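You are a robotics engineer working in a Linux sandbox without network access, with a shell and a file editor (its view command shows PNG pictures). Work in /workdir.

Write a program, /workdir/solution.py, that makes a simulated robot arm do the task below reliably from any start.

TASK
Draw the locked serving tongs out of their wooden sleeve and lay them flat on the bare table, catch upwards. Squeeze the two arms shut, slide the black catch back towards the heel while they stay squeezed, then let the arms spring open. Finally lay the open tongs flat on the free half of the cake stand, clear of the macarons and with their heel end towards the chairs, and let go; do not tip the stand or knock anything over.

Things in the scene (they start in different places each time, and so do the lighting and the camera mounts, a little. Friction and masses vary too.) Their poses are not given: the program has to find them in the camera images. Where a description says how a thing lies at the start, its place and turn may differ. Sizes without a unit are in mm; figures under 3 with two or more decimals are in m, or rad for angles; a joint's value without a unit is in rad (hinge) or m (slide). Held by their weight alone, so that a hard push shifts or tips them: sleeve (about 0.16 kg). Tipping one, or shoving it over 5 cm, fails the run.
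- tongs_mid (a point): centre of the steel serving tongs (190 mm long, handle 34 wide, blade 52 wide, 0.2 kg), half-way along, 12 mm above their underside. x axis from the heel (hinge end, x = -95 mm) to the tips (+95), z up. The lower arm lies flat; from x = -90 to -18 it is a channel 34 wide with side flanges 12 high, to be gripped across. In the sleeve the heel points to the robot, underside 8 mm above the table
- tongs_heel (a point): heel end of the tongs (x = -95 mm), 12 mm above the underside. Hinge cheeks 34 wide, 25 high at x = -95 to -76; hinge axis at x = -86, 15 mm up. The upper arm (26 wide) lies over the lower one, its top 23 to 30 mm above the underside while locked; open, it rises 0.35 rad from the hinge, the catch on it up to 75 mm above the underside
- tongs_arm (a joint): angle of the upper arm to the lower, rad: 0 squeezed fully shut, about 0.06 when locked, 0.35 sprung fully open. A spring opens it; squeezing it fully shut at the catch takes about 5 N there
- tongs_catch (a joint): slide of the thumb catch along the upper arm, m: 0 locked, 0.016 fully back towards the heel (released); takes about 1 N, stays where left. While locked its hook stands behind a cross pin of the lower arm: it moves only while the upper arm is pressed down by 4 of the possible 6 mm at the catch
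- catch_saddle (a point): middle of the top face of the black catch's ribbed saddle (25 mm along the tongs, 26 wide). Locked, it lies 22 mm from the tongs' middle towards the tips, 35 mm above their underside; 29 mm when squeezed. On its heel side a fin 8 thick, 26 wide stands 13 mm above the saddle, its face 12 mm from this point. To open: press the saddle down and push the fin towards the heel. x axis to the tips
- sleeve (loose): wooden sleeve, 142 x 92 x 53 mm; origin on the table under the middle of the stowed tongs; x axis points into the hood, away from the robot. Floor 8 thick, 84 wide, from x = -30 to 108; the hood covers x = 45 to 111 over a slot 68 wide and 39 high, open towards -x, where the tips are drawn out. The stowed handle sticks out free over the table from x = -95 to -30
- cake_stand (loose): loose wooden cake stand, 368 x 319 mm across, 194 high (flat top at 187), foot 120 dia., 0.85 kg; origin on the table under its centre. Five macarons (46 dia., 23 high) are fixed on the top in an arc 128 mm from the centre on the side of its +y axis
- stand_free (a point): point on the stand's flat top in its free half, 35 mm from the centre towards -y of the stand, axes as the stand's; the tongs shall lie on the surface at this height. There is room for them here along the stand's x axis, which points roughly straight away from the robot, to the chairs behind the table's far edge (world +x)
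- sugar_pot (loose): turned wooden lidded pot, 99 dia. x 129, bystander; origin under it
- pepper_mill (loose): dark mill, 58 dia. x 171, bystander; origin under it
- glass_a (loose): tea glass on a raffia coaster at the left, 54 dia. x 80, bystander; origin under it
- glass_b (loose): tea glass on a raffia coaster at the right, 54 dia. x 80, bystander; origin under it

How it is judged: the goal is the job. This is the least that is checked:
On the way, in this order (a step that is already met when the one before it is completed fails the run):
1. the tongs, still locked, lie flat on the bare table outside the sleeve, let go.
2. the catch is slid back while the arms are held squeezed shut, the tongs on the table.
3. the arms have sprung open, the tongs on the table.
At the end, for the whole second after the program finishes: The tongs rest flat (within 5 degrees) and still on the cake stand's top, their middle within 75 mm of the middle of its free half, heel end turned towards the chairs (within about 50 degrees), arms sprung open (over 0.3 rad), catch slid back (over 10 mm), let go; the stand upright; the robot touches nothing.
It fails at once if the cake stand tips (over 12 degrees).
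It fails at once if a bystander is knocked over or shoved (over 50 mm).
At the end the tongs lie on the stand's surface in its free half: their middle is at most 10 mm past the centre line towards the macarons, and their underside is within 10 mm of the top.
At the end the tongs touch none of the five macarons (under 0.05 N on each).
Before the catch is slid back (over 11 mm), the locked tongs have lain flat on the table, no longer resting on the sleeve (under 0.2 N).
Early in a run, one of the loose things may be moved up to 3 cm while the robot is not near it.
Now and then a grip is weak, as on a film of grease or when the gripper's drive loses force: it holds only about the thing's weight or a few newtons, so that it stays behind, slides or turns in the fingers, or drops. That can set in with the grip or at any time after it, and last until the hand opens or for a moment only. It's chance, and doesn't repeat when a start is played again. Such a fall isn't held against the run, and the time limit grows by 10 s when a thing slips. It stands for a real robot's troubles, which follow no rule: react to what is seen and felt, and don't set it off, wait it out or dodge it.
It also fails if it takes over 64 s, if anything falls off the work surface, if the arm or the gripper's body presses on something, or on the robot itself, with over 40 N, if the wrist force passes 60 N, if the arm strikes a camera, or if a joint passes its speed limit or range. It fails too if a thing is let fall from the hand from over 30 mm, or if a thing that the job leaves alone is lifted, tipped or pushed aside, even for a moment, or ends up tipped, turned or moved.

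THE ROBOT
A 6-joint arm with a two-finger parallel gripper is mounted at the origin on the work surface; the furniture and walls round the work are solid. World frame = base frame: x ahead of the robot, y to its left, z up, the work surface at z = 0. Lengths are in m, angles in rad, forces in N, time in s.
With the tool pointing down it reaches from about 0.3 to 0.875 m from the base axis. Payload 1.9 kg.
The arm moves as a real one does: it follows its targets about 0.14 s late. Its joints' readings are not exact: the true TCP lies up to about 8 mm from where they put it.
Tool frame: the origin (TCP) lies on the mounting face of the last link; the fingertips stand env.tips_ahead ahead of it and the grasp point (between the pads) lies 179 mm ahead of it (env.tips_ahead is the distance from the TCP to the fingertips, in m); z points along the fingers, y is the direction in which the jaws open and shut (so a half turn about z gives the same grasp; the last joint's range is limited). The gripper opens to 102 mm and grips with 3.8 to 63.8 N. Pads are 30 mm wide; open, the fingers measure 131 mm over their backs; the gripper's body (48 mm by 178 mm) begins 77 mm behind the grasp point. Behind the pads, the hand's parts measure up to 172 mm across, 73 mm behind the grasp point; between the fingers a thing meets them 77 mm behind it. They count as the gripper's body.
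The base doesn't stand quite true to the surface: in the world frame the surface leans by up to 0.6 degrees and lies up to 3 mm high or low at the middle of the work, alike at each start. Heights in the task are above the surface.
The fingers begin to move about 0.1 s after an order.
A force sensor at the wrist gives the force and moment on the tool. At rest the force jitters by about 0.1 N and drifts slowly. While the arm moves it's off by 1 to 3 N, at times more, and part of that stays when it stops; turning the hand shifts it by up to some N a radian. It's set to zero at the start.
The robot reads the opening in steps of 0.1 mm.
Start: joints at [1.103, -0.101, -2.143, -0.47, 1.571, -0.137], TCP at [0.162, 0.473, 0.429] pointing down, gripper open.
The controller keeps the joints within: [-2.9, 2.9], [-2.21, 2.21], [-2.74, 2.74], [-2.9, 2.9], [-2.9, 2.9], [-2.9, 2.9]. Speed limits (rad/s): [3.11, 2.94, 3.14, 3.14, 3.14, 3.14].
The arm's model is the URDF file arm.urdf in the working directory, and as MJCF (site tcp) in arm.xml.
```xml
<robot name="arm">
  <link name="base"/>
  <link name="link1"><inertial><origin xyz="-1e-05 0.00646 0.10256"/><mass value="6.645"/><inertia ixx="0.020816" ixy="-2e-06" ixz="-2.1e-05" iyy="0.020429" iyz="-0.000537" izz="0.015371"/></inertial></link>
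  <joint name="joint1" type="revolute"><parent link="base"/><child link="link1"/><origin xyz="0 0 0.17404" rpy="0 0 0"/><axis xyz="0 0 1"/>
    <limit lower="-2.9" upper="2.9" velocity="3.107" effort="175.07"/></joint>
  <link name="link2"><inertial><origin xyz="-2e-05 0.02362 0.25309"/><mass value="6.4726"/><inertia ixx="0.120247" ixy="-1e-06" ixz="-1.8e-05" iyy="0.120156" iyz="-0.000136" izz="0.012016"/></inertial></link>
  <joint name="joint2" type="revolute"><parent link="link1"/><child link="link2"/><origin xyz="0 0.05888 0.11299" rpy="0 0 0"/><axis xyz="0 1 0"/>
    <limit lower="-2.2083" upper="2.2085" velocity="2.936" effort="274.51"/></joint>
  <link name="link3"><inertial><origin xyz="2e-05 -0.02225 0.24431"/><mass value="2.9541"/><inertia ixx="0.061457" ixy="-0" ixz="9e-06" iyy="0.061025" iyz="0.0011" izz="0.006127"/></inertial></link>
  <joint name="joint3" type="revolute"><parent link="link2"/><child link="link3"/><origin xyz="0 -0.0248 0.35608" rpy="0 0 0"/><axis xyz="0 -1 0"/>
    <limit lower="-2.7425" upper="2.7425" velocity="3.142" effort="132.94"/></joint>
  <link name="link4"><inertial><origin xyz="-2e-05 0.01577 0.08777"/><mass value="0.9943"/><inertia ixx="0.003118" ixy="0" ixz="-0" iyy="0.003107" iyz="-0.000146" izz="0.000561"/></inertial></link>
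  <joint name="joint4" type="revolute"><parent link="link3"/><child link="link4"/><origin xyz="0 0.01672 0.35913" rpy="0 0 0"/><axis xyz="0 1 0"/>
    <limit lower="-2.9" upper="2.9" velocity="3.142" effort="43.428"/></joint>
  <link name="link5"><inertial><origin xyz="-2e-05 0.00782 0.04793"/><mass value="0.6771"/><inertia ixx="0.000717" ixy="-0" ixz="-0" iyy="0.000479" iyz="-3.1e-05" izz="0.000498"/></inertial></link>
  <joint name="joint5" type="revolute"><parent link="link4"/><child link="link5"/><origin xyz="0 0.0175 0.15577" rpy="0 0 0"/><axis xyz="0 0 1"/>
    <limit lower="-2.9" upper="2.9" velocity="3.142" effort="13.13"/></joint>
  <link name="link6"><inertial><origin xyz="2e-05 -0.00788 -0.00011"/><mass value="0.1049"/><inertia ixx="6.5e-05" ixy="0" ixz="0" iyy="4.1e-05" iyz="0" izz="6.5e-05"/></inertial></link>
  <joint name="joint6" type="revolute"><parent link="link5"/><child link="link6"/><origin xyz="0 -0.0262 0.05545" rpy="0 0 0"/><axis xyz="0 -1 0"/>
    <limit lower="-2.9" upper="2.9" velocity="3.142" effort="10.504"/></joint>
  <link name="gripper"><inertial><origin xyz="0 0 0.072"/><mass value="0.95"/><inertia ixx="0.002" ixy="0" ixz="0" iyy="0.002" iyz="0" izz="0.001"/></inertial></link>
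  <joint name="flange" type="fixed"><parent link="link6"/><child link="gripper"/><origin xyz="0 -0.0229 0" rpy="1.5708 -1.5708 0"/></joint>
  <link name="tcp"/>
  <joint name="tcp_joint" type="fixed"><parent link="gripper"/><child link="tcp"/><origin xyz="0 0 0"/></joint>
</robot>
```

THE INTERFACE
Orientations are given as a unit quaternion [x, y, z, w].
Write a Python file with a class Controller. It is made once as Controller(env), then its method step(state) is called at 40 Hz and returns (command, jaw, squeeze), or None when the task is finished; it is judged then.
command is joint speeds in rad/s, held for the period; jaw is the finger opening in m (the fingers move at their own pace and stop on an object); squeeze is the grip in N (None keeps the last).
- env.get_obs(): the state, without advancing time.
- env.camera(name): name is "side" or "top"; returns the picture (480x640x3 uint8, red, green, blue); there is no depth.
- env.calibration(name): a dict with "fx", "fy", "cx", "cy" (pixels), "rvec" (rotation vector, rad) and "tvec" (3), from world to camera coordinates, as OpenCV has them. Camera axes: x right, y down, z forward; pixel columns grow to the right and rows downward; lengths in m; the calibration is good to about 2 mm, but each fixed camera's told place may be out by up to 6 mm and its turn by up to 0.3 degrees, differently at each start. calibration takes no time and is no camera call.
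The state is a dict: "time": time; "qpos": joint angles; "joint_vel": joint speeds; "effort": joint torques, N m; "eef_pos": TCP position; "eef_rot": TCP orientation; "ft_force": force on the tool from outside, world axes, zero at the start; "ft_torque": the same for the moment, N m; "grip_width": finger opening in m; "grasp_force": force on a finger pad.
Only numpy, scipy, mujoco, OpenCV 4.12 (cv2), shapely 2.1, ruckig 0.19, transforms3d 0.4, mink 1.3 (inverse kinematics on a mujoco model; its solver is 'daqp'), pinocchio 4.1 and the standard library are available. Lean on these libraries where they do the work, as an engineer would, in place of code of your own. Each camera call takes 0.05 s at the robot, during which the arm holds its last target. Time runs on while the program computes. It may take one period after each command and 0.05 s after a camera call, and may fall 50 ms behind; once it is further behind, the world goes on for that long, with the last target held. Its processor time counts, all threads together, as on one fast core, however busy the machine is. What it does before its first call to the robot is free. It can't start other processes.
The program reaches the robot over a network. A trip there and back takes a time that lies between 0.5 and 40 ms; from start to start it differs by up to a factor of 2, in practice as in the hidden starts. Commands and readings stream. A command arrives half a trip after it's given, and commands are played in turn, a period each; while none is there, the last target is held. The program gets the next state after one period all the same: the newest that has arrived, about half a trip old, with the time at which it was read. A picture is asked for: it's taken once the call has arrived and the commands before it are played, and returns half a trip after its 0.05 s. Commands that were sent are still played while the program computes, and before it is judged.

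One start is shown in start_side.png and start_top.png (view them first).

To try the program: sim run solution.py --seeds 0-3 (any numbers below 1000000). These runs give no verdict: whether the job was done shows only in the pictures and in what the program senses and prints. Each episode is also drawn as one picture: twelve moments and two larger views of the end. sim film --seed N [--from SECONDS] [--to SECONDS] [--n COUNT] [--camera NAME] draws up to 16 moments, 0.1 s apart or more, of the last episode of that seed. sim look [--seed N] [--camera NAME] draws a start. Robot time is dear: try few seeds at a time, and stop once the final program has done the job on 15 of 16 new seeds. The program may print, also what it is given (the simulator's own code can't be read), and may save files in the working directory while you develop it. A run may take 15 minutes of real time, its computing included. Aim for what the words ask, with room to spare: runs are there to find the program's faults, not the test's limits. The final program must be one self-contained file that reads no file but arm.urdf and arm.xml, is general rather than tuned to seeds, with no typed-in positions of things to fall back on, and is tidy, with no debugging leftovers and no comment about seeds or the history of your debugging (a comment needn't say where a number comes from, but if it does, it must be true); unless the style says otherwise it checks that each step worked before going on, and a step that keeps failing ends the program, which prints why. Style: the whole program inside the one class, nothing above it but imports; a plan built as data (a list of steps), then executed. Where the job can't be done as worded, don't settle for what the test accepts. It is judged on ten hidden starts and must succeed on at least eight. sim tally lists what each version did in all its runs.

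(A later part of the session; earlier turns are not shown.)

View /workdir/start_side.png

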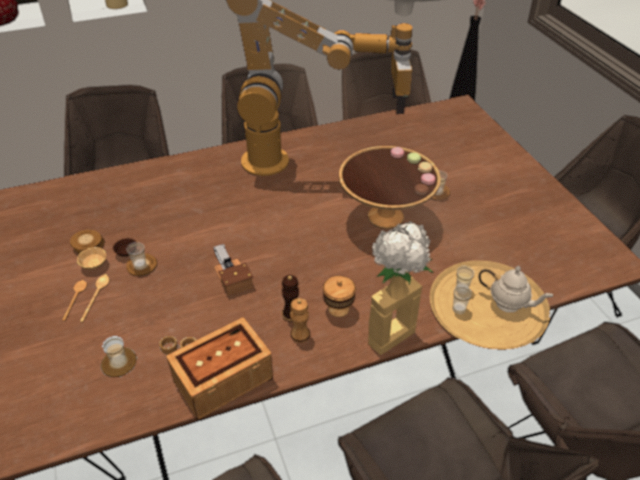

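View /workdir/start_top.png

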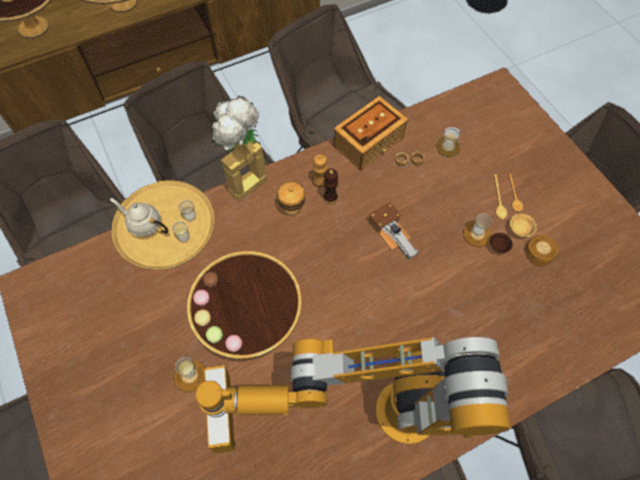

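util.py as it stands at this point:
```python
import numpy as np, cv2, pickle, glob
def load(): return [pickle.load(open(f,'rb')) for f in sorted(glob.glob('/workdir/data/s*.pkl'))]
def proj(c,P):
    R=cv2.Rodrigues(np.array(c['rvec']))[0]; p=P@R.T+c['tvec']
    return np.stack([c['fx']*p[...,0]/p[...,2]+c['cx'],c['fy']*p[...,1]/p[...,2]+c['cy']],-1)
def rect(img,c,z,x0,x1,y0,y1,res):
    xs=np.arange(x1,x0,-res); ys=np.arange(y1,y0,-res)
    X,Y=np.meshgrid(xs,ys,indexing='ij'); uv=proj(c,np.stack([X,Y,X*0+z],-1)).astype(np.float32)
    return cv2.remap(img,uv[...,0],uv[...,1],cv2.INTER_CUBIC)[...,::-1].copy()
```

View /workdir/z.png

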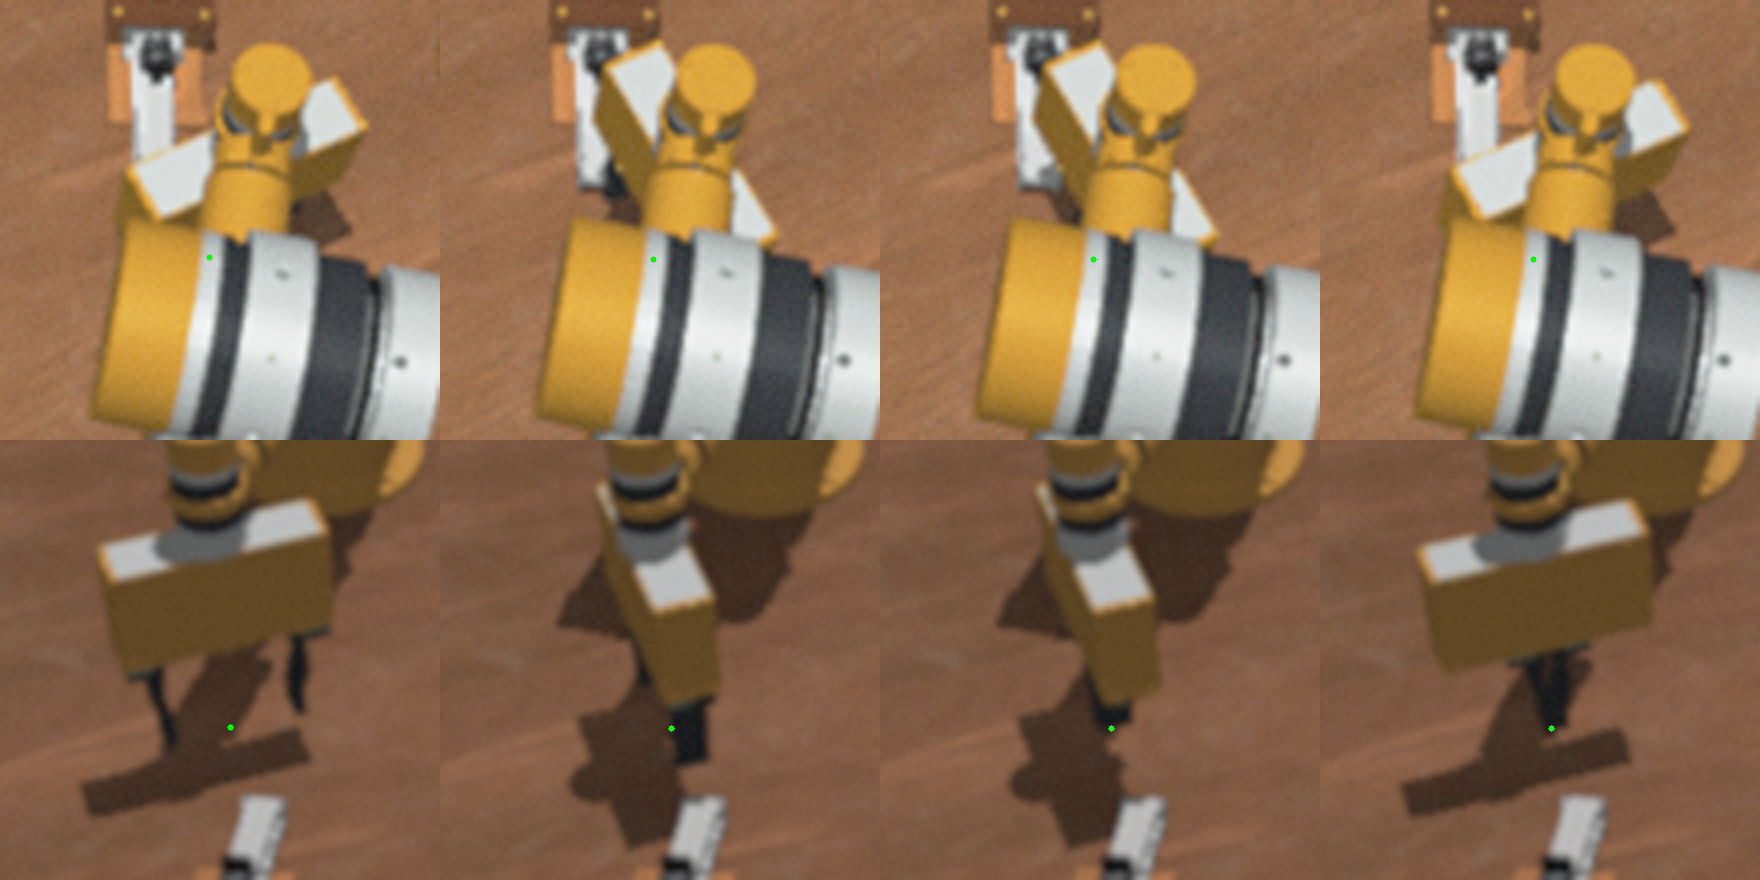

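```bash
cd /workdir; cat > t1.py <<'E'
from util import *
from scipy.spatial.transform import Rotation as Rot
D=load();T=[]
L,P=pickle.load(open('data/exp1.pkl','rb'))
for d in [D[0],D[4],D[10],P[1]]:
  r=[]
  for n in('top','side'):
    im=cv2.GaussianBlur(d[n][0].astype(np.float32),(0,0),.5)
    g=rect(d[n][0],d[n][1],0,.3,.7,-.4,0,.01).reshape(-1,3)[:,::-1];t=np.median(g,0);k=t[2]/t[0];print(n,t,k)
    nn=im[...,2]-k*im[...,0]; f=nn/(im[...,0]+im[...,2]+20)
    u,v=proj(d[n][1],np.array([.5,-.1,0.05])).astype(int)
    c=lambda a:cv2.resize(np.clip(a[v-80:v+70,u-75:u+75],0,255).astype(np.uint8),None,fx=3,fy=3,interpolation=cv2.INTER_NEAREST)
    r+=[c(nn*1.5+60),c(f*600+60)]
  T.append(cv2.hconcat(r))
cv2.imwrite('z.png',cv2.vconcat(T))
T=[]
for n in('top','side'):
  r=[]
  for d in P[0:3]:
    R=Rot.from_quat(d['st']['eef_rot']).as_matrix();p=d['st']['eef_pos']
    u,v=proj(d[n][1],p+R[:,2]*.05).astype(int)
    im=cv2.resize(d[n][0][v-42:v+42,u-42:u+42,::-1],None,fx=7,fy=7,interpolation=cv2.INTER_CUBIC)
    for z in(0.0,.102):
      a=(proj(d[n][1],p+np.array([[.024,.089,z],[-.024,.089,z],[-.024,-.089,z],[.024,-.089,z]])@R.T)-[u-42,v-42]+.5)*7
      cv2.polylines(im,[a.astype(np.int32)],True,(0,255,0))
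    r.append(im)
  T.append(cv2.hconcat(r))
cv2.imwrite('z2.png',cv2.vconcat(T))
E
python t1.py
```

View /workdir/z.png

View /workdir/z2.png

```text
top [155. 109.  76.] 0.49032258064516127
side [145. 102.  76.] 0.5241379310344828
top [166. 114.  78.] 0.46987951807228917
side [149. 100.  71.] 0.47651006711409394
top [151. 107.  75.] 0.4966887417218543
side [127.  88.  65.] 0.5118110236220472
top [156.5 112.   78. ] 0.4984025559105431
side [128.  90.  67.] 0.5234375
```

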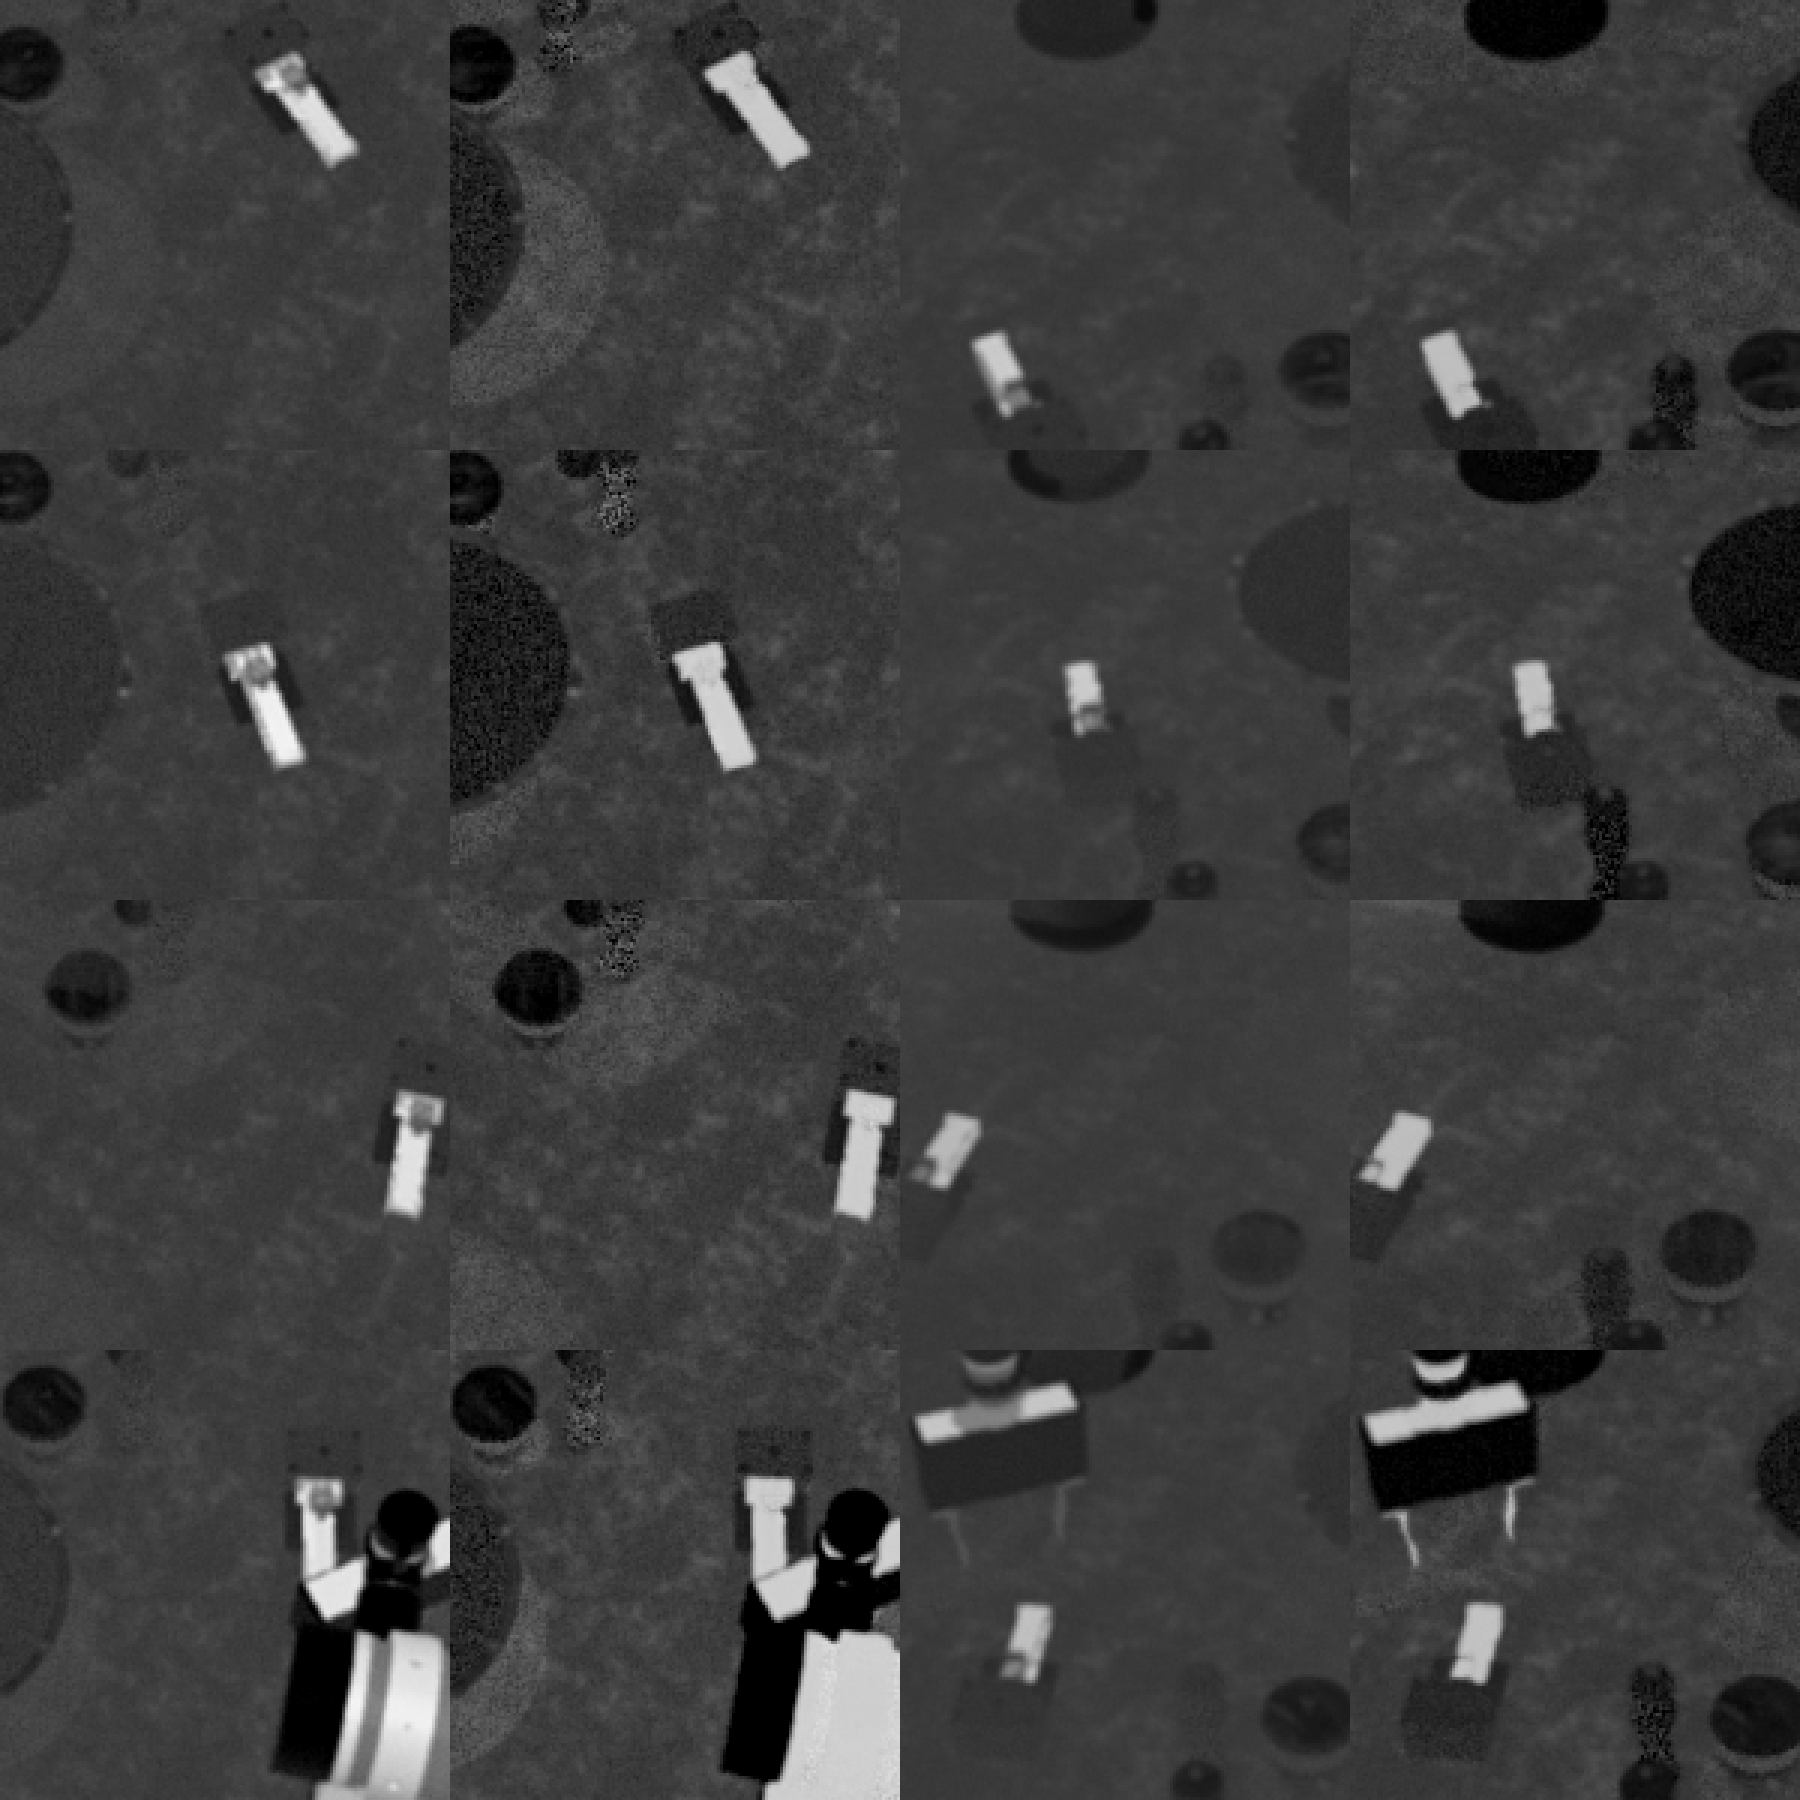

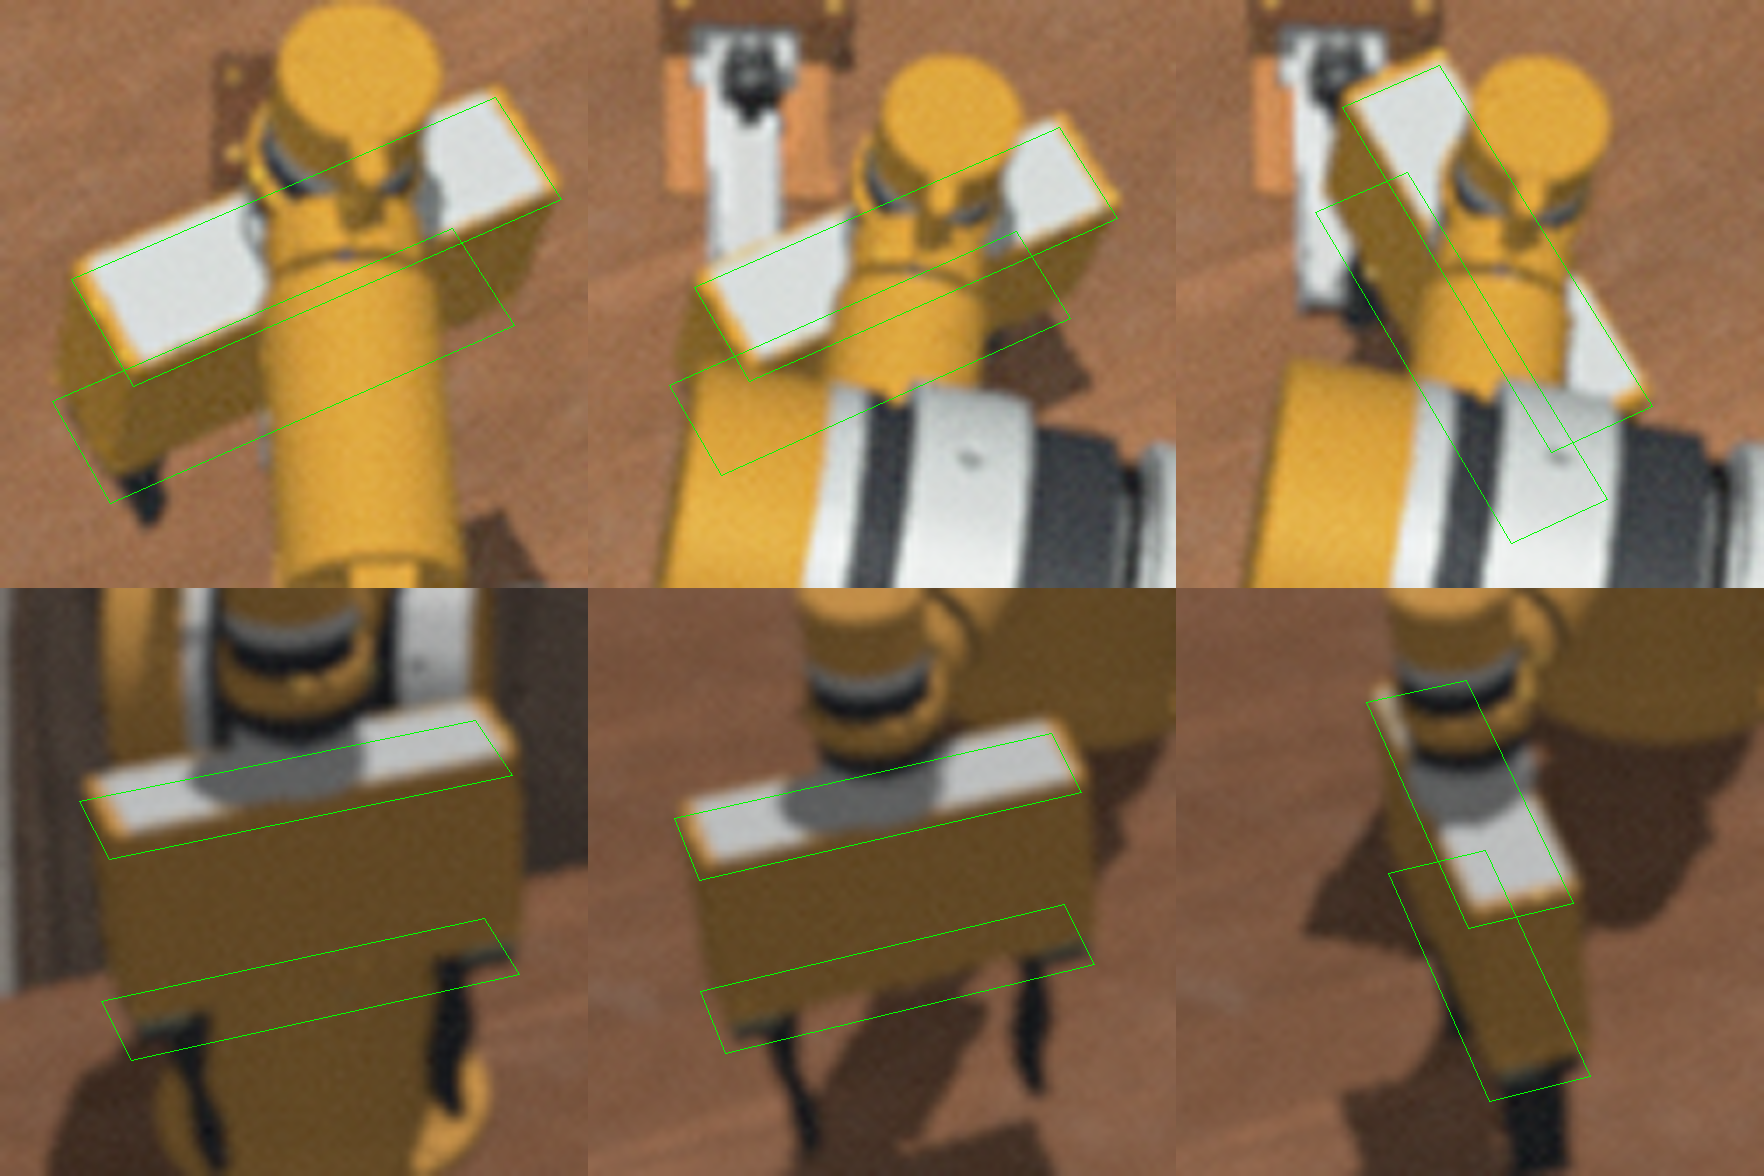

